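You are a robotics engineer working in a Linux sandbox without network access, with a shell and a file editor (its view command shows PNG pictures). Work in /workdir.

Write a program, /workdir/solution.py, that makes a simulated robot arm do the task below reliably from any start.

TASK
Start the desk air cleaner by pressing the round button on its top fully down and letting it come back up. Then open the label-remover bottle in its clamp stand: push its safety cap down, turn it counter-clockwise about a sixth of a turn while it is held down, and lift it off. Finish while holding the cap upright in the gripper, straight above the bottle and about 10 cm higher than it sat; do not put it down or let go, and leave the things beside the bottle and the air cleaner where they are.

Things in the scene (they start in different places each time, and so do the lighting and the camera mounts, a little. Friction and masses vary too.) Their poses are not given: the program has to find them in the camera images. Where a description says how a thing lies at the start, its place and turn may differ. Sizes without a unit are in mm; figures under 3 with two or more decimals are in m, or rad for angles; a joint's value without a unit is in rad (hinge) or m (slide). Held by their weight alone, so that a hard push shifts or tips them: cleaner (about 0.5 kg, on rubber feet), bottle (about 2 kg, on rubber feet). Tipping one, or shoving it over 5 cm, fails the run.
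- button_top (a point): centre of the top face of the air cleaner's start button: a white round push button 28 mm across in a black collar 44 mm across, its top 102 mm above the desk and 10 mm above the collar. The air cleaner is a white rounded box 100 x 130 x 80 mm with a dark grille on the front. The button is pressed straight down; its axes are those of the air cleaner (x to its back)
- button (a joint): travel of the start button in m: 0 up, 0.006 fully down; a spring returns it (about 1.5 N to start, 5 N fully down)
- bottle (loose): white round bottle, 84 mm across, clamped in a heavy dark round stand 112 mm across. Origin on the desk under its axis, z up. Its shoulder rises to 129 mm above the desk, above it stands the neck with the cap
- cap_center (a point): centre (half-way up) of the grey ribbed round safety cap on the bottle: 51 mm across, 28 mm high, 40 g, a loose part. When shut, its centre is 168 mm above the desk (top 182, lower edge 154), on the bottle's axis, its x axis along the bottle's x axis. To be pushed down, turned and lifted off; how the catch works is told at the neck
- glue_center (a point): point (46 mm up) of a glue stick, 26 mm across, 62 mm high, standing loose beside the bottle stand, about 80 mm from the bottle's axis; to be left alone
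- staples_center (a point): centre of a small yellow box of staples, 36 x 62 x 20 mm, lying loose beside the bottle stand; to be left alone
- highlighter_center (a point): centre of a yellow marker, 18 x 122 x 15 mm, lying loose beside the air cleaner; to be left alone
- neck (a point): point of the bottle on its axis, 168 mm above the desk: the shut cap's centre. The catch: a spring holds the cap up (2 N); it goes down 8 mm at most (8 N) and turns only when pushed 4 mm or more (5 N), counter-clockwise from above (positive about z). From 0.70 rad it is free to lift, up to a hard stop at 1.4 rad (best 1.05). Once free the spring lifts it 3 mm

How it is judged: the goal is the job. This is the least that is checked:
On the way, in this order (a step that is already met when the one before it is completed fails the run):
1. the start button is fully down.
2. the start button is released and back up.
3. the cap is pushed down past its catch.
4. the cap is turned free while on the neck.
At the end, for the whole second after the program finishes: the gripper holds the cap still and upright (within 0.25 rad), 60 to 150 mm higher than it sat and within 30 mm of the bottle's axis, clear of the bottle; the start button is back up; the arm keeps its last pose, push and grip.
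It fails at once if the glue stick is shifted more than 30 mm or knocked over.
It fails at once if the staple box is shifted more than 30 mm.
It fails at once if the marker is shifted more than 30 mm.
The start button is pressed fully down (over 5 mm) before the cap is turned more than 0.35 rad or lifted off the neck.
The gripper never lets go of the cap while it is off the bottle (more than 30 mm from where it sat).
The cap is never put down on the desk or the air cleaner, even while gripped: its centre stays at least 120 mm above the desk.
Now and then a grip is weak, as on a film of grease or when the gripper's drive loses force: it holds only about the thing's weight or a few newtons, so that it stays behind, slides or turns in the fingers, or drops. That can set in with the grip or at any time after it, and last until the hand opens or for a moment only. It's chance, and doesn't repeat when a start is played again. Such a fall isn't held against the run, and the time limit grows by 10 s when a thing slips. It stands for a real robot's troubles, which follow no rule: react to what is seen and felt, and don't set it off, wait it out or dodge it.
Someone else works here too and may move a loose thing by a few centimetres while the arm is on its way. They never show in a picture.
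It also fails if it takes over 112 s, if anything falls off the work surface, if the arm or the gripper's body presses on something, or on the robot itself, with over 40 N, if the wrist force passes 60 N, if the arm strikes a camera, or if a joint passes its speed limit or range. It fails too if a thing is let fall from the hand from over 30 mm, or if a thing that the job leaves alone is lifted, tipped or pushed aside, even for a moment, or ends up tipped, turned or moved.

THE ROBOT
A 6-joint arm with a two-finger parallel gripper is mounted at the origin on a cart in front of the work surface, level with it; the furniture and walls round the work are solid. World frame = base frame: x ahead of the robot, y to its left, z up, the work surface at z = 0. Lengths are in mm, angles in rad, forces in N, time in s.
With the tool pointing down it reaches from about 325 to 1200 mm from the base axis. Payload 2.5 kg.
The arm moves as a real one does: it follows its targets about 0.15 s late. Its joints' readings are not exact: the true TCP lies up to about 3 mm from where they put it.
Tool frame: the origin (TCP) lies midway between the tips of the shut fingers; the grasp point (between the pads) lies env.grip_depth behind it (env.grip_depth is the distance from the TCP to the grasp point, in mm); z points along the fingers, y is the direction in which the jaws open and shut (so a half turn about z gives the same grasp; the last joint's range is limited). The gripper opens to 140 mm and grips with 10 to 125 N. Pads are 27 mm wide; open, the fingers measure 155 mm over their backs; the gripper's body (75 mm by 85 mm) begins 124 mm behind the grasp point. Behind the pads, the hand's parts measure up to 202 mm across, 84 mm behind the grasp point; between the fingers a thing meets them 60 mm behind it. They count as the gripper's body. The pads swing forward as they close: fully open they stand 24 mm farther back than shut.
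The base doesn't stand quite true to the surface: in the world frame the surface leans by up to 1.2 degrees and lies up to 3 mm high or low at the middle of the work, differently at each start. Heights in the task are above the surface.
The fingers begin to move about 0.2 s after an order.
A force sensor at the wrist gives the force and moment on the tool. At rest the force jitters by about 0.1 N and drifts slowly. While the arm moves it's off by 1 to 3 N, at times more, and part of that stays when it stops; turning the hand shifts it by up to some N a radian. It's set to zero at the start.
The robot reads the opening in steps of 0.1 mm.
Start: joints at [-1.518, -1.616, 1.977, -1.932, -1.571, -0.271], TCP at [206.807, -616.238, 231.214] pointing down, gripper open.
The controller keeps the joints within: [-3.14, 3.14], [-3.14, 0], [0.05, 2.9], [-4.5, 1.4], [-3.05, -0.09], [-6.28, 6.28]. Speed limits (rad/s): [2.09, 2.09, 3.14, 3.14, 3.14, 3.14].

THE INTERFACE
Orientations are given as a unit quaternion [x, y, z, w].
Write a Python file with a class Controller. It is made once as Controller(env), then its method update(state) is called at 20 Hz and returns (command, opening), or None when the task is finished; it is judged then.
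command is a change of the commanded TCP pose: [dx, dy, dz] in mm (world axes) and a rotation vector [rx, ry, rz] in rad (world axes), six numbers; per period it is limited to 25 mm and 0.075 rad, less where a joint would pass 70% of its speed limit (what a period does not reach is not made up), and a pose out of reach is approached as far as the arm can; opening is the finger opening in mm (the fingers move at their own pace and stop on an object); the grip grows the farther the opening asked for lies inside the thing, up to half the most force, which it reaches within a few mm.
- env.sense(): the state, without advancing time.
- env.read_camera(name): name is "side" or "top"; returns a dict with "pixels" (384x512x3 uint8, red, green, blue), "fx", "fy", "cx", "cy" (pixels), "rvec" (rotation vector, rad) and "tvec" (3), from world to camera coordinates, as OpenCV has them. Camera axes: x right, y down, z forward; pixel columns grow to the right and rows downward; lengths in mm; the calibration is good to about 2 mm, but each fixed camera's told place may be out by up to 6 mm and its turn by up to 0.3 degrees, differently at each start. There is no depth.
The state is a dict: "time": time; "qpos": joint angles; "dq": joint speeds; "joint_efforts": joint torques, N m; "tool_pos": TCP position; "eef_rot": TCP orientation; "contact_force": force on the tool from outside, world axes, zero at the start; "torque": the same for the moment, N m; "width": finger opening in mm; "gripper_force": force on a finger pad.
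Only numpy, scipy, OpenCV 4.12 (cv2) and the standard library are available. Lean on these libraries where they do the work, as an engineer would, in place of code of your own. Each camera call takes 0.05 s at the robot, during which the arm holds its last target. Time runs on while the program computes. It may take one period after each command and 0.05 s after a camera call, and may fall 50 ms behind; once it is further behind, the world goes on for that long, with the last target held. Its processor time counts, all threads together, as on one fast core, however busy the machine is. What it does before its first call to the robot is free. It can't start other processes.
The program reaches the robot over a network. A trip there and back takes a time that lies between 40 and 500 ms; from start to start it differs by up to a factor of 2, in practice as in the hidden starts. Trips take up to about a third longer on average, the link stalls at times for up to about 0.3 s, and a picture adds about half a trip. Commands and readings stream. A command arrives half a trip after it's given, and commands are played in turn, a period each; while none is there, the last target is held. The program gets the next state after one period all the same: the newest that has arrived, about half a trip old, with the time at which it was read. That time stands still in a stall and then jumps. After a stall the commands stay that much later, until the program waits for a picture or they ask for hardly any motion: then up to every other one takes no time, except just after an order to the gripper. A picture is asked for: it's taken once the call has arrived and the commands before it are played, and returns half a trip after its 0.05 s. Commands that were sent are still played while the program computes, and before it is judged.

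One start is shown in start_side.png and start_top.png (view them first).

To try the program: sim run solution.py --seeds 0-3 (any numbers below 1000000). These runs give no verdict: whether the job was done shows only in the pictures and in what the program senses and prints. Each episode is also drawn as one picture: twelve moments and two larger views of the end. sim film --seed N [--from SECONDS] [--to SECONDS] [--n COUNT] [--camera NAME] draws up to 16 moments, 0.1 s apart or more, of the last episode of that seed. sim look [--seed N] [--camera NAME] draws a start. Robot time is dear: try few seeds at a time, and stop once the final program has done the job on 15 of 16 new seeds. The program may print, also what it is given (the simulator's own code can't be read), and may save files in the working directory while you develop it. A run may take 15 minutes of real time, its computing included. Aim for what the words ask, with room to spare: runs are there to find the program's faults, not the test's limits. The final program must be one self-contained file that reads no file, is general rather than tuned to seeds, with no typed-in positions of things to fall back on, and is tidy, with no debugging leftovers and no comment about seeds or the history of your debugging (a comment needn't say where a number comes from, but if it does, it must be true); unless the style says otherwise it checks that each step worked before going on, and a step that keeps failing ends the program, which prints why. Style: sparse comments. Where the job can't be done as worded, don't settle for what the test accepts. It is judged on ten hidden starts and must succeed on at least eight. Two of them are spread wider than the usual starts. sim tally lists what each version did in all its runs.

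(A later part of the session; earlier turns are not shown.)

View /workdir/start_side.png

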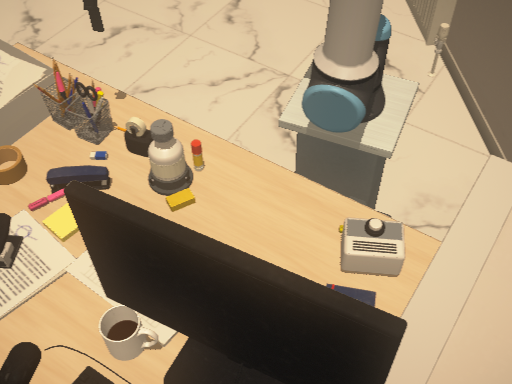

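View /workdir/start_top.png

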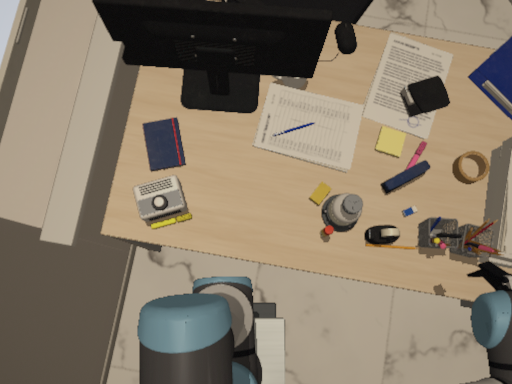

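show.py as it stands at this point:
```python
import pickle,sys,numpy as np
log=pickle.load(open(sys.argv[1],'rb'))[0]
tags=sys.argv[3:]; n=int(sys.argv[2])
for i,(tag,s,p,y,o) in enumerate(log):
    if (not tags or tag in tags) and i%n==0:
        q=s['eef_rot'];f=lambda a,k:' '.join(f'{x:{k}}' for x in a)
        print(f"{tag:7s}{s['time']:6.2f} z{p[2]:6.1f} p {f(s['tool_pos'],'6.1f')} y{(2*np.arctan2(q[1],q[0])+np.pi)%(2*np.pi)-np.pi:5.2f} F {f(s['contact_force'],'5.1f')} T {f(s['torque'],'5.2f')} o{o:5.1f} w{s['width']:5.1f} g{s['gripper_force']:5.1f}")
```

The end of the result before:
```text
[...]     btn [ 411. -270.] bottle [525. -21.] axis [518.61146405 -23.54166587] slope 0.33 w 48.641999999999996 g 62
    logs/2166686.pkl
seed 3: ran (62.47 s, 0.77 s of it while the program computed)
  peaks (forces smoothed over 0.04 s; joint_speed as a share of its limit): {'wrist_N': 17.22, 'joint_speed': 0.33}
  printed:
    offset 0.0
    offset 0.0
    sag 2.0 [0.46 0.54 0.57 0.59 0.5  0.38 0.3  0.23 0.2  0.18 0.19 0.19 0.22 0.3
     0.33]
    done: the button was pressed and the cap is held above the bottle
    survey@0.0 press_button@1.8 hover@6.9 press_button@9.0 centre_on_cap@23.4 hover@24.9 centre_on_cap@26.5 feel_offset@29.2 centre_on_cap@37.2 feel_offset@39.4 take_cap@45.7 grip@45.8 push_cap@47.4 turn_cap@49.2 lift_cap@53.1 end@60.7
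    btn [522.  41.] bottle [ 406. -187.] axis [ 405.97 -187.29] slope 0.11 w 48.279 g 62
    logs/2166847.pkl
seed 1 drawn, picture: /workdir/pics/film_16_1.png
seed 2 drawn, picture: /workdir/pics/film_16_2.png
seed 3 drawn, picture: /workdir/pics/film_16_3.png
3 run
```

View /workdir/pics/film_16_1.png

```bash
cd /workdir; python3 show.py logs/2166895.pkl 4 press_button | tail -62; python3 show.py logs/2166895.pkl 4 feel_offset grip push_cap turn_cap lift_cap | cut -c1-130 | awk 'NR>14'
```

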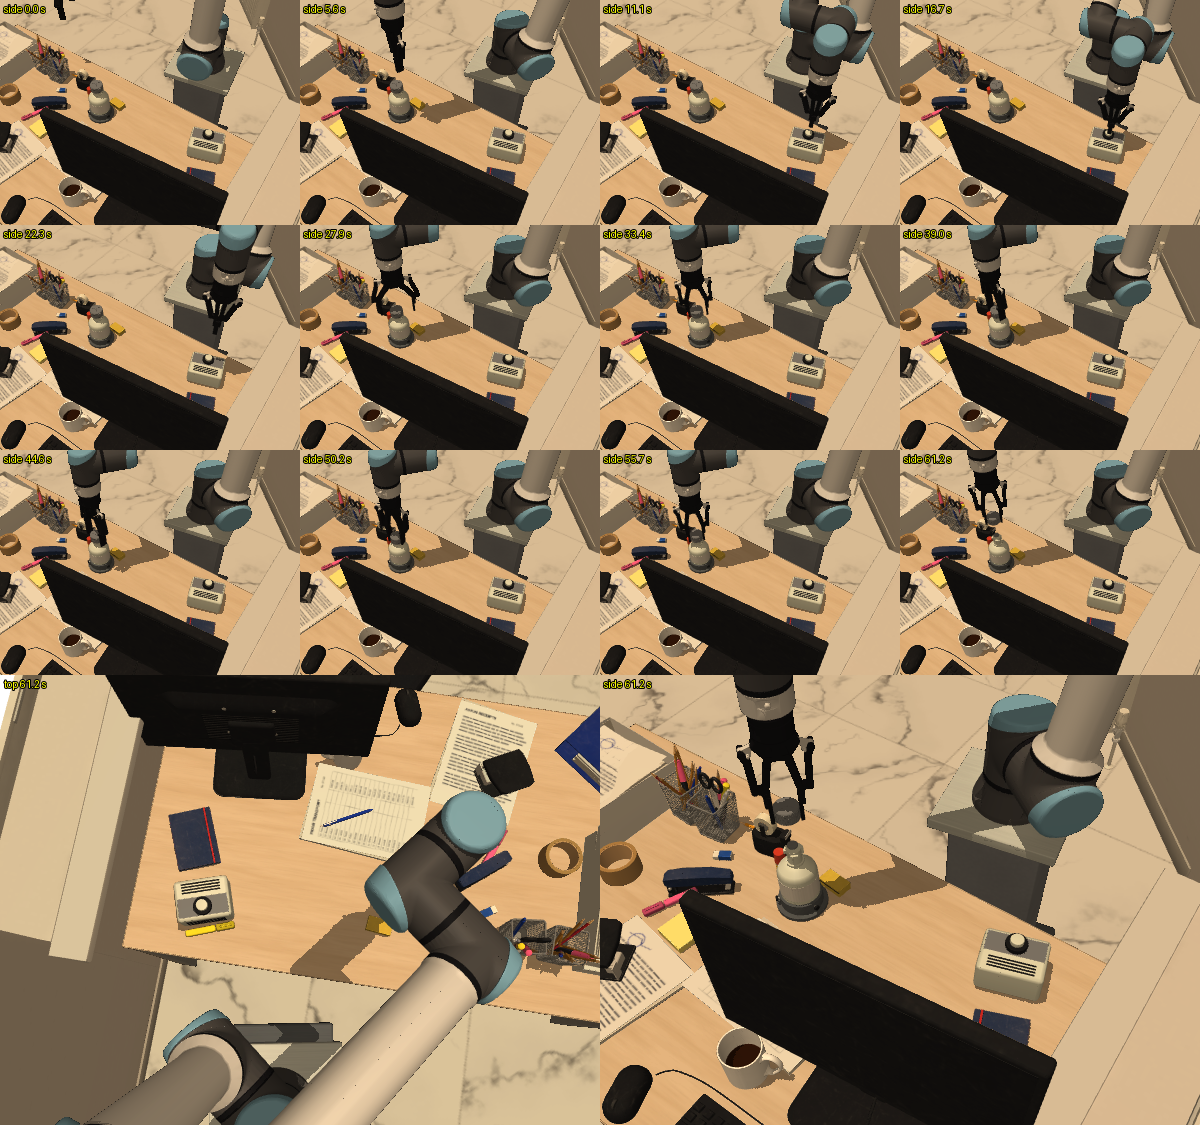

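```text
press_button  6.58 z 280.0 p  539.5  -30.9  280.0 y-0.20 F   1.5   4.8   0.4 T  0.06 -0.03  0.08 o  0.0 w  0.0 g  0.0
press_button  6.78 z 280.0 p  532.9   12.1  280.0 y-0.13 F   1.2   5.3  -0.4 T  0.06 -0.03  0.09 o  0.0 w  0.0 g  0.0
press_button  6.97 z 280.0 p  525.0   46.2  280.0 y-0.08 F   1.2   5.6   0.5 T  0.06 -0.02  0.09 o  0.0 w  0.0 g  0.0
press_button  7.12 z 280.0 p  517.2   72.5  280.0 y-0.03 F   1.4   6.0   0.7 T  0.07 -0.02  0.08 o  0.0 w  0.0 g  0.0
press_button  7.37 z 280.0 p  505.0  106.1  280.0 y 0.03 F   1.2   5.3   0.5 T  0.08 -0.00  0.10 o  0.0 w  0.0 g  0.0
press_button  7.57 z 280.0 p  496.1  126.8  280.0 y 0.07 F   1.3   5.5  -0.1 T  0.06 -0.01  0.09 o  0.0 w  0.0 g  0.0
press_button 10.67 z 136.5 p  474.2  169.3  144.0 y 0.15 F   1.5   6.1   0.3 T  0.05 -0.01  0.10 o  0.0 w  0.0 g  0.0
press_button 10.85 z 122.5 p  474.2  169.3  144.0 y 0.15 F   1.5   6.1   0.3 T  0.04 -0.01  0.10 o  0.0 w  0.0 g  0.0
press_button 11.06 z 115.0 p  474.2  169.3  143.8 y 0.15 F   1.4   6.1   0.6 T  0.05 -0.01  0.10 o  0.0 w  0.0 g  0.0
press_button 11.20 z 115.0 p  474.3  169.3  140.7 y 0.15 F   1.3   6.0   0.8 T  0.04 -0.01  0.10 o  0.0 w  0.0 g  0.0
press_button 11.44 z 115.0 p  474.2  169.3  126.6 y 0.15 F   1.3   5.5  -0.3 T  0.05 -0.01  0.10 o  0.0 w  0.0 g  0.0
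press_button 11.64 z 115.0 p  474.0  169.3  116.8 y 0.15 F   1.4   5.7  -0.4 T  0.05 -0.01  0.10 o  0.0 w  0.0 g  0.0
press_button 11.83 z 115.0 p  474.1  169.3  115.1 y 0.15 F   1.3   5.9  -0.1 T  0.05 -0.01  0.10 o  0.0 w  0.0 g  0.0
press_button 12.06 z 114.8 p  474.2  169.3  115.0 y 0.15 F   1.4   5.8  -0.0 T  0.04 -0.01  0.10 o  0.0 w  0.0 g  0.0
press_button 12.23 z 113.8 p  474.2  169.3  115.0 y 0.15 F   1.4   5.8  -0.1 T  0.05 -0.00  0.10 o  0.0 w  0.0 g  0.0
press_button 12.47 z 113.0 p  474.2  169.3  115.0 y 0.15 F   1.4   5.8  -0.0 T  0.04 -0.01  0.09 o  0.0 w  0.0 g  0.0
press_button 12.66 z 112.9 p  474.2  169.3  114.9 y 0.15 F   1.3   5.8   0.1 T  0.04 -0.01  0.10 o  0.0 w  0.0 g  0.0
press_button 12.85 z 112.2 p  474.2  169.3  114.2 y 0.15 F   1.5   6.0   0.1 T  0.05 -0.01  0.10 o  0.0 w  0.0 g  0.0
press_button 13.03 z 111.4 p  474.2  169.3  113.4 y 0.15 F   1.3   5.9   0.2 T  0.04 -0.02  0.10 o  0.0 w  0.0 g  0.0
press_button 13.22 z 111.0 p  474.2  169.3  113.0 y 0.15 F   1.4   5.8   0.1 T  0.04 -0.01  0.10 o  0.0 w  0.0 g  0.0
press_button 13.40 z 110.6 p  474.2  169.3  112.6 y 0.15 F   1.5   5.8   0.2 T  0.04 -0.01  0.10 o  0.0 w  0.0 g  0.0
press_button 13.68 z 109.6 p  474.2  169.3  111.5 y 0.15 F   1.6   5.9   0.2 T  0.05 -0.01  0.09 o  0.0 w  0.0 g  0.0
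press_button 13.87 z 109.1 p  474.2  169.3  111.1 y 0.15 F   1.7   6.2  -0.1 T  0.05 -0.01  0.11 o  0.0 w  0.0 g  0.0
press_button 13.94 z 109.0 p  474.2  169.3  111.0 y 0.15 F   1.5   6.1  -0.1 T  0.05 -0.00  0.10 o  0.0 w  0.0 g  0.0
press_button 14.25 z 108.3 p  474.2  169.3  109.9 y 0.15 F   1.6   6.1   0.3 T  0.05 -0.01  0.10 o  0.0 w  0.0 g  0.0
press_button 14.47 z 107.3 p  474.1  169.3  109.1 y 0.15 F   1.3   6.2  -0.1 T  0.05 -0.01  0.10 o  0.0 w  0.0 g  0.0
press_button 14.63 z 107.0 p  474.2  169.3  109.0 y 0.15 F   1.4   6.0  -0.1 T  0.05 -0.00  0.11 o  0.0 w  0.0 g  0.0
press_button 14.83 z 106.8 p  474.2  169.3  108.8 y 0.15 F   1.4   6.2   0.1 T  0.04 -0.01  0.10 o  0.0 w  0.0 g  0.0
press_button 15.06 z 106.0 p  474.2  169.3  107.9 y 0.15 F   1.4   6.1   0.0 T  0.05 -0.01  0.11 o  0.0 w  0.0 g  0.0
press_button 15.21 z 105.3 p  474.2  169.3  107.3 y 0.15 F   1.3   5.8  -0.1 T  0.05 -0.01  0.10 o  0.0 w  0.0 g  0.0
press_button 15.43 z 104.9 p  474.2  169.3  106.9 y 0.15 F   1.4   5.9   0.2 T  0.05 -0.01  0.10 o  0.0 w  0.0 g  0.0
press_button 15.63 z 104.2 p  474.2  169.3  106.2 y 0.15 F   1.3   5.8  -0.2 T  0.05 -0.01  0.10 o  0.0 w  0.0 g  0.0
press_button 15.84 z 103.5 p  474.2  169.3  105.5 y 0.15 F   1.2   5.9  -0.2 T  0.05 -0.01  0.10 o  0.0 w  0.0 g  0.0
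press_button 16.07 z 102.9 p  474.2  169.3  104.9 y 0.15 F   1.0   5.9  -0.1 T  0.05 -0.00  0.11 o  0.0 w  0.0 g  0.0
press_button 16.25 z 102.4 p  474.2  169.3  104.4 y 0.15 F   1.1   5.9   0.0 T  0.04 -0.01  0.09 o  0.0 w  0.0 g  0.0
press_button 16.44 z 101.8 p  474.2  169.3  103.8 y 0.15 F   1.2   5.9   0.1 T  0.05 -0.00  0.10 o  0.0 w  0.0 g  0.0
press_button 16.66 z 101.2 p  474.2  169.3  103.2 y 0.15 F   1.1   6.0   0.2 T  0.04 -0.01  0.10 o  0.0 w  0.0 g  0.0
press_button 16.84 z 100.8 p  474.2  169.3  102.8 y 0.15 F   1.2   6.0   0.1 T  0.05 -0.01  0.10 o  0.0 w  0.0 g  0.0
press_button 17.02 z 100.5 p  474.2  169.3  102.2 y 0.15 F   0.3   5.9   1.8 T  0.03  0.29  0.10 o  0.0 w  0.0 g  0.8
press_button 17.27 z 100.5 p  474.2  169.3  101.4 y 0.15 F   0.2   6.0   2.2 T  0.04  0.39  0.10 o  0.0 w  0.0 g  1.0
press_button 17.47 z 100.5 p  474.2  169.3  100.9 y 0.15 F   0.1   6.0   2.5 T  0.03  0.47  0.10 o  0.0 w  0.0 g  1.1
press_button 17.67 z 100.5 p  474.2  169.3  100.6 y 0.15 F  -0.1   6.1   2.6 T  0.02  0.50  0.10 o  0.0 w  0.0 g  1.2
press_button 17.87 z  99.9 p  474.2  169.3  100.6 y 0.15 F  -0.0   6.1   2.6 T  0.02  0.52  0.10 o  0.0 w  0.0 g  1.2
press_button 18.05 z  98.0 p  474.2  169.3  100.6 y 0.15 F  -0.0   6.1   2.7 T  0.02  0.52  0.11 o  0.0 w  0.0 g  1.2
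press_button 18.23 z  96.3 p  474.2  169.3  100.6 y 0.15 F  -0.1   6.1   2.7 T  0.02  0.52  0.10 o  0.0 w  0.0 g  1.2
press_button 18.45 z  96.0 p  474.2  169.3  100.4 y 0.15 F  -0.4   6.1   2.8 T  0.02  0.57  0.10 o  0.0 w  0.0 g  1.3
press_button 18.67 z  96.0 p  474.2  169.3   99.0 y 0.15 F  -0.5   5.8   3.6 T  0.00  0.78  0.10 o  0.0 w  0.0 g  1.7
press_button 18.86 z  96.0 p  474.2  169.3   97.2 y 0.15 F  -1.1   5.7   4.6 T -0.01  1.00  0.10 o  0.0 w  0.0 g  2.2
press_button 18.95 z  96.0 p  474.2  169.3   96.6 y 0.15 F  -1.2   5.6   4.8 T -0.02  1.07  0.09 o  0.0 w  0.0 g  2.4
press_button 19.27 z  96.2 p  474.3  169.3   96.4 y 0.15 F  -5.1   5.2  11.8 T -0.10  2.47  0.09 o  0.0 w  0.0 g  5.8
press_button 19.47 z  98.8 p  474.3  169.3   96.4 y 0.15 F  -5.1   5.2  11.9 T -0.10  2.49  0.09 o  0.0 w  0.0 g  5.8
press_button 19.68 z 101.4 p  474.3  169.3   96.4 y 0.15 F  -5.1   5.3  11.9 T -0.10  2.49  0.08 o  0.0 w  0.0 g  5.8
press_button 19.85 z 101.6 p  474.2  169.3   96.5 y 0.15 F  -2.8   5.3   6.9 T -0.06  1.62  0.09 o  0.0 w  0.0 g  3.4
press_button 20.06 z 101.6 p  474.1  169.3   98.5 y 0.15 F  -1.5   5.8   3.8 T -0.01  0.95  0.09 o  0.0 w  0.0 g  1.8
press_button 20.24 z 101.6 p  474.1  169.3  100.3 y 0.15 F  -0.4   5.9   2.5 T  0.01  0.65  0.09 o  0.0 w  0.0 g  1.3
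press_button 20.40 z 101.6 p  474.2  169.3  101.4 y 0.15 F   0.0   5.9   1.7 T  0.01  0.50  0.10 o  0.0 w  0.0 g  1.0
press_button 20.61 z 101.6 p  474.2  169.3  101.6 y 0.15 F   0.5   5.9   1.6 T  0.03  0.37  0.10 o  0.0 w  0.0 g  0.9
press_button 20.83 z 111.5 p  474.2  169.3  101.7 y 0.15 F   0.5   5.8   1.6 T  0.03  0.36  0.10 o  0.0 w  0.0 g  0.9
press_button 20.98 z 147.2 p  474.2  169.3  101.7 y 0.15 F   0.5   5.9   1.7 T  0.03  0.37  0.10 o  0.0 w  0.0 g  0.9
press_button 21.18 z 193.2 p  474.2  169.3  101.7 y 0.15 F   0.5   5.8   1.6 T  0.03  0.37  0.10 o  0.0 w  0.0 g  0.9
press_button 21.47 z 233.0 p  473.9  169.3  109.7 y 0.15 F   1.3   5.9  -1.0 T  0.05 -0.01  0.10 o  0.0 w  0.0 g  0.0
press_button 21.66 z 250.0 p  474.2  169.3  139.2 y 0.15 F   1.5   6.2  -0.2 T  0.05 -0.01  0.10 o  0.0 w  0.0 g  0.0
feel_offset 31.82 z 151.0 p  497.3 -297.9  151.0 y 0.64 F   0.2   7.6   0.1 T  0.05 -0.01  0.12 o 67.4 w 71.6 g  0.0
feel_offset 32.02 z 151.0 p  497.3 -297.9  151.0 y 0.64 F   0.2   7.7   0.0 T  0.04 -0.01  0.12 o 66.5 w 71.0 g  0.0
feel_offset 32.21 z 151.0 p  497.3 -297.9  151.0 y 0.64 F   0.2   7.6   0.1 T  0.05 -0.00  0.12 o 66.0 w 70.5 g  0.0
feel_offset 32.30 z 151.0 p  497.3 -297.9  151.0 y 0.64 F   0.1   7.6   0.1 T  0.04 -0.01  0.11 o 65.3 w 69.8 g  0.0
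feel_offset 32.62 z 151.0 p  497.3 -297.9  151.0 y 0.64 F   0.1   7.7   0.0 T  0.04 -0.00  0.12 o 63.5 w 66.9 g  0.0
feel_offset 32.83 z 151.0 p  497.3 -297.9  151.0 y 0.64 F   0.2   7.6   0.1 T  0.04 -0.01  0.12 o 62.0 w 66.5 g  0.0
feel_offset 33.02 z 151.0 p  497.3 -297.9  151.0 y 0.64 F   0.2   7.5   0.2 T  0.04 -0.01  0.12 o 61.6 w 66.1 g  0.0
feel_offset 33.20 z 151.0 p  497.3 -297.9  151.0 y 0.64 F   0.1   7.5   0.1 T  0.05 -0.01  0.12 o 60.5 w 65.0 g  0.0
feel_offset 33.42 z 151.0 p  497.4 -298.0  151.1 y 0.64 F   0.6   7.0   0.4 T -0.18 -0.20  0.12 o 59.1 w 63.2 g  0.4
feel_offset 33.62 z 151.0 p  497.4 -298.0  151.1 y 0.64 F   0.5   7.1   0.8 T -0.16 -0.18  0.12 o 92.6 w 62.1 g  0.4
feel_offset 33.76 z 151.0 p  497.4 -298.0  151.1 y 0.64 F   0.5   7.0   0.7 T -0.18 -0.19  0.11 o 92.6 w 61.6 g  0.4
feel_offset 34.02 z 151.0 p  497.4 -298.1  151.2 y 0.64 F   0.5   6.8   0.9 T -0.25 -0.19  0.12 o 92.6 w 60.4 g  0.5
feel_offset 34.21 z 151.0 p  497.5 -298.1  151.2 y 0.64 F  -0.0   7.6   0.2 T  0.05 -0.01  0.12 o 92.6 w 63.2 g  0.0
feel_offset 36.82 z 151.0 p  501.1 -302.9  151.0 y-0.41 F   2.0   3.4  -0.2 T  0.02 -0.00  0.07 o 80.0 w 92.6 g  0.0
feel_offset 37.02 z 151.0 p  501.1 -302.9  151.0 y-0.41 F   2.0   3.3  -0.0 T  0.02 -0.01  0.06 o 80.0 w 92.6 g  0.0
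feel_offset 37.21 z 151.0 p  501.1 -302.9  151.0 y-0.41 F   2.0   3.3  -0.1 T  0.03 -0.01  0.06 o 80.0 w 92.6 g  0.0
feel_offset 37.42 z 151.0 p  501.1 -302.9  151.0 y-0.41 F   2.0   3.4  -0.1 T  0.03 -0.02  0.06 o 79.1 w 80.0 g  0.0
feel_offset 37.57 z 151.0 p  501.1 -302.9  151.0 y-0.41 F   2.0   3.3  -0.1 T  0.02 -0.02  0.07 o 77.3 w 80.0 g  0.0
feel_offset 37.80 z 151.0 p  501.1 -302.9  151.0 y-0.41 F   2.1   3.4  -0.0 T  0.03 -0.02  0.07 o 75.5 w 80.0 g  0.0
feel_offset 38.02 z 151.0 p  501.1 -302.9  151.0 y-0.41 F   2.0   3.3  -0.0 T  0.03 -0.01  0.06 o 75.5 w 80.0 g  0.0
feel_offset 38.22 z 151.0 p  501.1 -302.9  151.0 y-0.41 F   1.9   3.3  -0.1 T  0.02 -0.01  0.07 o 73.8 w 78.3 g  0.0
feel_offset 38.38 z 151.0 p  501.1 -302.9  151.0 y-0.41 F   2.0   3.4   0.0 T  0.03 -0.01  0.06 o 72.3 w 76.8 g  0.0
feel_offset 38.52 z 151.0 p  501.1 -302.9  151.0 y-0.41 F   2.1   3.3  -0.0 T  0.03 -0.02  0.06 o 71.1 w 75.5 g  0.0
feel_offset 38.83 z 151.0 p  501.1 -302.9  151.0 y-0.41 F   2.1   3.4   0.0 T  0.03 -0.01  0.06 o 70.2 w 74.7 g  0.0
feel_offset 38.92 z 151.0 p  501.1 -302.9  151.0 y-0.41 F   2.0   3.3  -0.1 T  0.02 -0.02  0.07 o 69.3 w 73.8 g  0.0
feel_offset 39.23 z 151.0 p  501.1 -302.9  151.0 y-0.41 F   2.1   3.3   0.1 T  0.02 -0.02  0.07 o 68.4 w 72.0 g  0.0
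feel_offset 39.39 z 151.0 p  501.1 -302.9  151.0 y-0.41 F   2.0   3.3  -0.0 T  0.02 -0.01  0.06 o 66.6 w 71.0 g  0.0
feel_offset 39.62 z 151.0 p  501.1 -302.9  151.0 y-0.41 F   2.1   3.3  -0.1 T  0.03 -0.01  0.06 o 66.5 w 71.0 g  0.0
feel_offset 39.83 z 151.0 p  501.1 -302.9  151.0 y-0.41 F   2.0   3.4  -0.1 T  0.03 -0.01  0.07 o 65.0 w 69.5 g  0.0
feel_offset 40.00 z 151.0 p  501.1 -302.9  151.0 y-0.41 F   2.0   3.4  -0.0 T  0.03 -0.01  0.06 o 64.8 w 69.3 g  0.0
feel_offset 40.20 z 151.0 p  501.1 -302.9  151.0 y-0.41 F   2.0   3.4  -0.1 T  0.02 -0.01  0.06 o 63.5 w 67.6 g  0.0
feel_offset 40.38 z 151.0 p  501.1 -302.9  151.0 y-0.41 F   2.0   3.3   0.0 T  0.02 -0.01  0.07 o 62.0 w 66.5 g  0.0
feel_offset 40.59 z 151.0 p  501.1 -302.9  151.0 y-0.41 F   2.0   3.4   0.0 T  0.02 -0.02  0.07 o 61.4 w 65.8 g  0.0
feel_offset 40.81 z 151.0 p  501.1 -302.9  151.0 y-0.41 F   2.0   3.4   0.0 T  0.02 -0.01  0.06 o 60.4 w 64.9 g  0.0
feel_offset 41.02 z 151.0 p  501.1 -302.9  151.0 y-0.41 F   1.9   3.4   0.0 T  0.03 -0.02  0.06 o 59.9 w 64.4 g  0.0
feel_offset 41.23 z 151.0 p  501.1 -302.9  151.0 y-0.41 F   2.0   3.3  -0.0 T  0.02 -0.01  0.07 o 58.2 w 62.7 g  0.0
feel_offset 41.38 z 151.0 p  501.1 -302.9  151.0 y-0.41 F   2.0   3.3   0.0 T  0.02 -0.01  0.07 o 57.6 w 62.1 g  0.0
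feel_offset 41.61 z 151.0 p  501.1 -302.9  151.0 y-0.41 F   2.0   3.4   0.0 T  0.02 -0.02  0.07 o 56.4 w 60.5 g  0.0
feel_offset 41.78 z 151.0 p  501.1 -302.9  151.0 y-0.41 F   1.9   3.3   0.1 T  0.03 -0.01  0.06 o 55.9 w 60.4 g  0.0
feel_offset 42.01 z 151.0 p  501.1 -302.9  151.0 y-0.41 F   2.0   3.4   0.0 T  0.02 -0.01  0.07 o 54.8 w 59.0 g  0.0
feel_offset 42.23 z 151.0 p  501.1 -302.9  151.0 y-0.41 F   2.0   3.3   0.0 T  0.02 -0.01  0.07 o 53.1 w 57.6 g  0.0
feel_offset 42.42 z 151.0 p  501.1 -302.9  151.0 y-0.41 F   2.0   3.4   0.0 T  0.03 -0.01  0.06 o 52.9 w 57.4 g  0.0
feel_offset 42.52 z 151.0 p  501.1 -302.9  151.0 y-0.41 F   2.0   3.4   0.0 T  0.02 -0.01  0.06 o 52.5 w 56.4 g  0.0
feel_offset 42.82 z 151.0 p  501.1 -302.9  151.0 y-0.41 F   2.3   4.0   0.5 T  0.27 -0.14  0.06 o 52.5 w 55.7 g  0.4
feel_offset 42.92 z 151.0 p  501.1 -302.9  151.0 y-0.41 F   2.2   4.1   0.7 T  0.27 -0.13  0.06 o 85.1 w 54.8 g  0.4
feel_offset 43.23 z 151.0 p  501.1 -302.9  151.0 y-0.41 F   2.2   4.2   0.8 T  0.28 -0.11  0.06 o 85.1 w 53.0 g  0.3
feel_offset 43.42 z 151.0 p  501.1 -302.9  151.0 y-0.41 F   2.2   4.1   0.7 T  0.28 -0.10  0.06 o 85.1 w 52.9 g  0.4
feel_offset 43.61 z 151.0 p  501.1 -302.9  151.0 y-0.41 F   2.2   4.1   0.8 T  0.28 -0.10  0.06 o 85.1 w 52.5 g  0.4
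feel_offset 43.81 z 151.0 p  501.1 -302.9  151.0 y-0.41 F   2.0   3.4   0.1 T  0.02 -0.01  0.06 o 85.1 w 70.7 g  0.0
grip    45.00 z 151.0 p  503.4 -301.2  151.0 y-0.41 F   2.0   3.2  -0.2 T  0.02 -0.01  0.06 o 58.1 w 85.1 g  0.0
grip    45.19 z 151.0 p  503.4 -301.2  151.0 y-0.41 F   1.9   3.2  -0.2 T  0.02 -0.01  0.06 o 54.3 w 85.1 g  0.0
grip    45.42 z 151.0 p  503.4 -301.2  151.0 y-0.41 F   2.0   3.2  -0.3 T  0.02 -0.01  0.06 o 50.5 w 85.1 g  0.0
grip    45.62 z 151.0 p  503.4 -301.2  151.0 y-0.41 F   1.9   3.1  -0.5 T  0.02 -0.02  0.06 o 46.7 w 69.0 g  0.0
grip    45.74 z 151.0 p  503.4 -301.2  151.0 y-0.41 F   2.0   3.2  -0.3 T  0.02 -0.00  0.06 o 42.9 w 57.2 g  0.0
grip    45.99 z 151.0 p  503.4 -301.3  151.1 y-0.41 F   1.4   2.1   0.4 T -0.26  0.13  0.06 o 42.0 w 54.0 g  0.3
grip    46.18 z 151.0 p  503.5 -301.4  151.2 y-0.41 F   1.3   2.4   1.4 T -0.28  0.22  0.05 o 42.0 w 51.1 g 12.8
grip    46.38 z 151.0 p  503.5 -301.4  151.2 y-0.41 F   1.2   2.6   1.8 T -0.22  0.20  0.06 o 42.0 w 48.9 g 59.2
push_cap 46.61 z 150.8 p  503.5 -301.4  151.2 y-0.41 F   1.3   2.5   1.7 T -0.24  0.18  0.05 o 42.0 w 48.8 g 62.1
push_cap 46.80 z 149.3 p  503.5 -301.4  151.2 y-0.41 F   1.4   2.5   1.7 T -0.24  0.17  0.05 o 42.0 w 48.8 g 62.1
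push_cap 46.96 z 147.3 p  503.5 -301.4  151.2 y-0.41 F   1.3   2.5   1.6 T -0.24  0.18  0.06 o 42.0 w 48.8 g 62.1
push_cap 47.20 z 145.4 p  503.5 -301.4  151.1 y-0.41 F   1.1   2.6   2.0 T -0.20  0.23  0.06 o 42.0 w 48.8 g 62.1
push_cap 47.38 z 144.6 p  503.5 -301.4  150.3 y-0.41 F   1.0   2.7   2.6 T -0.14  0.24  0.05 o 42.0 w 48.8 g 62.2
push_cap 47.61 z 144.6 p  503.6 -301.4  148.6 y-0.41 F   1.1   3.0   3.9 T -0.04  0.31  0.05 o 42.0 w 48.8 g 62.3
push_cap 47.80 z 144.6 p  503.6 -301.4  146.9 y-0.41 F   1.0   3.7   5.1 T  0.05  0.40  0.05 o 42.0 w 48.8 g 62.4
push_cap 48.02 z 144.6 p  503.6 -301.5  145.4 y-0.41 F   0.8   4.1   6.4 T  0.15  0.52  0.06 o 42.0 w 48.8 g 62.5
push_cap 48.23 z 144.6 p  503.6 -301.5  145.1 y-0.41 F   0.7   4.1   6.5 T  0.18  0.54  0.07 o 42.0 w 48.8 g 62.6
turn_cap 48.36 z 144.6 p  503.6 -301.5  145.0 y-0.41 F   0.6   4.2   6.7 T  0.19  0.54  0.07 o 42.0 w 48.8 g 62.6
turn_cap 48.63 z 144.6 p  503.6 -301.5  145.0 y-0.41 F   0.6   4.1   6.6 T  0.19  0.54  0.06 o 42.0 w 48.8 g 62.6
turn_cap 48.81 z 144.6 p  503.6 -301.5  145.0 y-0.40 F   0.9   3.9   6.5 T  0.17  0.46  0.04 o 42.0 w 48.8 g 62.6
turn_cap 49.03 z 144.6 p  503.7 -301.5  145.1 y-0.33 F   1.9   3.9   6.5 T  0.12  0.09  0.05 o 42.0 w 48.8 g 62.6
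turn_cap 49.22 z 144.6 p  503.7 -301.5  145.1 y-0.24 F   2.0   4.6   6.2 T  0.12  0.04  0.07 o 42.0 w 48.8 g 62.6
turn_cap 49.39 z 144.6 p  503.8 -301.5  145.1 y-0.19 F   2.0   4.4   6.0 T  0.12  0.03  0.06 o 42.0 w 48.8 g 62.6
turn_cap 49.62 z 144.6 p  503.8 -301.5  145.1 y-0.12 F   1.4   5.0   6.4 T  0.12  0.02  0.07 o 42.0 w 48.8 g 62.6
turn_cap 49.81 z 144.6 p  503.8 -301.5  145.1 y-0.04 F   2.0   5.1   6.5 T  0.14  0.01  0.07 o 42.0 w 48.8 g 62.6
turn_cap 50.02 z 144.6 p  503.8 -301.5  145.1 y 0.02 F   1.6   6.0   6.2 T  0.16  0.01  0.08 o 42.0 w 48.8 g 62.6
turn_cap 50.20 z 144.6 p  503.8 -301.5  145.1 y 0.07 F   1.6   5.7   6.2 T  0.17  0.00  0.08 o 42.0 w 48.8 g 62.6
turn_cap 50.36 z 144.6 p  503.8 -301.5  145.1 y 0.13 F   1.5   6.1   6.4 T  0.19 -0.02  0.08 o 42.0 w 48.8 g 62.6
turn_cap 50.52 z 144.6 p  503.8 -301.5  145.1 y 0.20 F   1.4   6.3   6.7 T  0.19 -0.03  0.09 o 42.0 w 48.8 g 62.6
turn_cap 50.82 z 144.6 p  503.8 -301.5  145.1 y 0.27 F   1.5   6.9   6.3 T  0.22 -0.03  0.09 o 42.0 w 48.8 g 62.6
turn_cap 51.01 z 144.6 p  503.8 -301.5  145.1 y 0.33 F   1.1   7.3   6.5 T  0.23 -0.04  0.10 o 42.0 w 48.8 g 62.6
turn_cap 51.20 z 144.6 p  503.8 -301.5  145.1 y 0.40 F   1.0   7.9   6.0 T  0.24 -0.04  0.10 o 42.0 w 48.8 g 62.6
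turn_cap 51.42 z 144.6 p  503.8 -301.5  145.1 y 0.47 F   0.9   8.0   6.7 T  0.25 -0.05  0.10 o 42.0 w 48.8 g 62.6
turn_cap 51.61 z 144.6 p  503.8 -301.5  145.1 y 0.53 F   0.6   8.0   6.3 T  0.26 -0.04  0.10 o 42.0 w 48.8 g 62.6
turn_cap 51.80 z 144.6 p  503.8 -301.5  145.1 y 0.59 F   0.6   8.3   6.4 T  0.26 -0.05  0.10 o 42.0 w 48.8 g 62.6
lift_cap 51.98 z 145.0 p  503.8 -301.5  145.1 y 0.63 F   0.2   8.2   6.2 T  0.27 -0.04  0.12 o 42.0 w 48.8 g 62.6
lift_cap 52.23 z 147.3 p  503.8 -301.5  145.1 y 0.64 F   0.2   8.0   6.2 T  0.28 -0.05  0.11 o 42.0 w 48.8 g 62.6
lift_cap 52.33 z 149.6 p  503.8 -301.5  145.1 y 0.64 F   0.2   8.1   6.3 T  0.28 -0.04  0.11 o 42.0 w 48.8 g 62.6
lift_cap 52.62 z 150.0 p  503.8 -301.5  145.6 y 0.64 F   0.4   7.8   5.8 T  0.21 -0.15  0.11 o 42.0 w 48.8 g 62.6
lift_cap 52.77 z 150.0 p  503.7 -301.5  147.0 y 0.64 F   0.7   8.0   4.7 T  0.20 -0.21  0.11 o 42.0 w 48.8 g 62.5
lift_cap 52.98 z 150.2 p  503.7 -301.4  149.2 y 0.64 F   0.9   7.7   3.5 T  0.03 -0.29  0.12 o 42.0 w 48.8 g 62.4
lift_cap 53.23 z 151.1 p  503.7 -301.4  150.2 y 0.64 F   0.7   7.3   2.7 T -0.09 -0.25  0.12 o 42.0 w 48.8 g 62.3
lift_cap 53.39 z 151.9 p  503.6 -301.4  150.3 y 0.64 F   0.7   7.2   2.6 T -0.10 -0.25  0.12 o 42.0 w 48.8 g 62.3
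lift_cap 53.59 z 152.2 p  503.6 -301.4  150.4 y 0.64 F   0.6   7.3   2.5 T -0.10 -0.24  0.12 o 42.0 w 48.8 g 62.3
lift_cap 53.78 z 152.9 p  503.6 -301.4  151.1 y 0.64 F   0.3   7.2   2.0 T -0.07 -0.18  0.12 o 42.0 w 48.8 g 62.3
lift_cap 53.98 z 153.5 p  503.6 -301.3  151.8 y 0.64 F   0.3   7.3   1.6 T -0.05 -0.13  0.12 o 42.0 w 48.8 g 62.3
lift_cap 54.15 z 154.0 p  503.5 -301.3  152.2 y 0.64 F   0.2   7.2   1.2 T -0.04 -0.11  0.12 o 42.0 w 48.8 g 62.3
lift_cap 54.41 z 154.6 p  503.5 -301.3  152.8 y 0.64 F   0.1   7.3   0.7 T -0.01 -0.08  0.12 o 42.0 w 48.8 g 62.2
lift_cap 54.62 z 155.2 p  503.5 -301.2  153.4 y 0.64 F  -0.1   7.3   0.3 T  0.00 -0.05  0.12 o 42.0 w 48.8 g 62.2
lift_cap 54.83 z 155.7 p  503.4 -301.2  153.9 y 0.64 F   0.0   7.3  -0.2 T  0.02 -0.03  0.12 o 42.0 w 48.8 g 62.1
lift_cap 54.96 z 156.0 p  503.4 -301.2  154.3 y 0.64 F  -0.0   7.6  -0.5 T  0.04 -0.02  0.12 o 42.0 w 48.8 g 62.1
lift_cap 55.20 z 156.0 p  503.4 -301.2  155.0 y 0.64 F  -0.2   7.9  -0.5 T  0.05 -0.00  0.13 o 42.0 w 48.8 g 62.1
lift_cap 55.38 z 156.0 p  503.4 -301.2  155.4 y 0.64 F  -0.1   7.9  -0.5 T  0.05 -0.01  0.13 o 42.0 w 48.8 g 62.1
lift_cap 55.61 z 158.4 p  503.4 -301.2  155.9 y 0.64 F  -0.1   7.9  -0.5 T  0.04 -0.00  0.12 o 42.0 w 48.8 g 62.1
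lift_cap 55.83 z 165.0 p  503.4 -301.2  156.0 y 0.64 F   0.1   8.0  -0.5 T  0.05 -0.00  0.13 o 42.0 w 48.8 g 62.1
lift_cap 55.97 z 174.8 p  503.4 -301.2  156.0 y 0.64 F  -0.1   8.0  -0.4 T  0.05 -0.01  0.13 o 42.0 w 48.8 g 62.1
lift_cap 56.22 z 186.9 p  503.4 -301.1  157.0 y 0.64 F   0.0   7.8  -0.3 T  0.05 -0.01  0.12 o 42.0 w 48.8 g 62.1
lift_cap 56.41 z 200.1 p  503.4 -301.1  161.4 y 0.64 F   0.0   7.5  -0.7 T  0.04 -0.00  0.12 o 42.0 w 48.8 g 62.1
lift_cap 56.62 z 213.6 p  503.4 -301.1  170.1 y 0.64 F  -0.0   7.4  -0.7 T  0.04 -0.01  0.12 o 42.0 w 48.8 g 62.1
lift_cap 56.79 z 226.4 p  503.4 -301.2  179.6 y 0.64 F   0.1   7.5  -0.5 T  0.04 -0.01  0.12 o 42.0 w 48.8 g 62.1
lift_cap 57.02 z 237.4 p  503.4 -301.2  193.8 y 0.64 F  -0.1   7.8  -0.3 T  0.04 -0.00  0.12 o 42.0 w 48.8 g 62.1
lift_cap 57.21 z 245.7 p  503.4 -301.2  206.7 y 0.64 F  -0.0   8.3  -0.6 T  0.04 -0.00  0.13 o 42.0 w 48.8 g 62.1
lift_cap 57.35 z 250.4 p  503.4 -301.2  216.1 y 0.64 F   0.2   8.1  -0.5 T  0.05 -0.00  0.12 o 42.0 w 48.8 g 62.1
lift_cap 57.61 z 251.0 p  503.4 -301.2  231.8 y 0.64 F  -0.3   7.8  -0.3 T  0.06 -0.01  0.12 o 42.0 w 48.8 g 62.1
lift_cap 57.78 z 251.0 p  503.5 -301.2  240.1 y 0.64 F   0.3   7.8  -0.2 T  0.05 -0.00  0.12 o 42.0 w 48.8 g 62.1
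lift_cap 57.99 z 251.0 p  503.4 -301.2  246.9 y 0.64 F  -0.5   7.9  -0.2 T  0.05 -0.00  0.13 o 42.0 w 48.8 g 62.1
lift_cap 58.21 z 251.0 p  503.4 -301.2  250.5 y 0.64 F  -0.2   7.7  -0.3 T  0.04 -0.01  0.12 o 42.0 w 48.8 g 62.1
lift_cap 58.39 z 251.0 p  503.4 -301.2  250.9 y 0.64 F  -0.1   7.9  -0.4 T  0.05 -0.00  0.13 o 42.0 w 48.8 g 62.1
```

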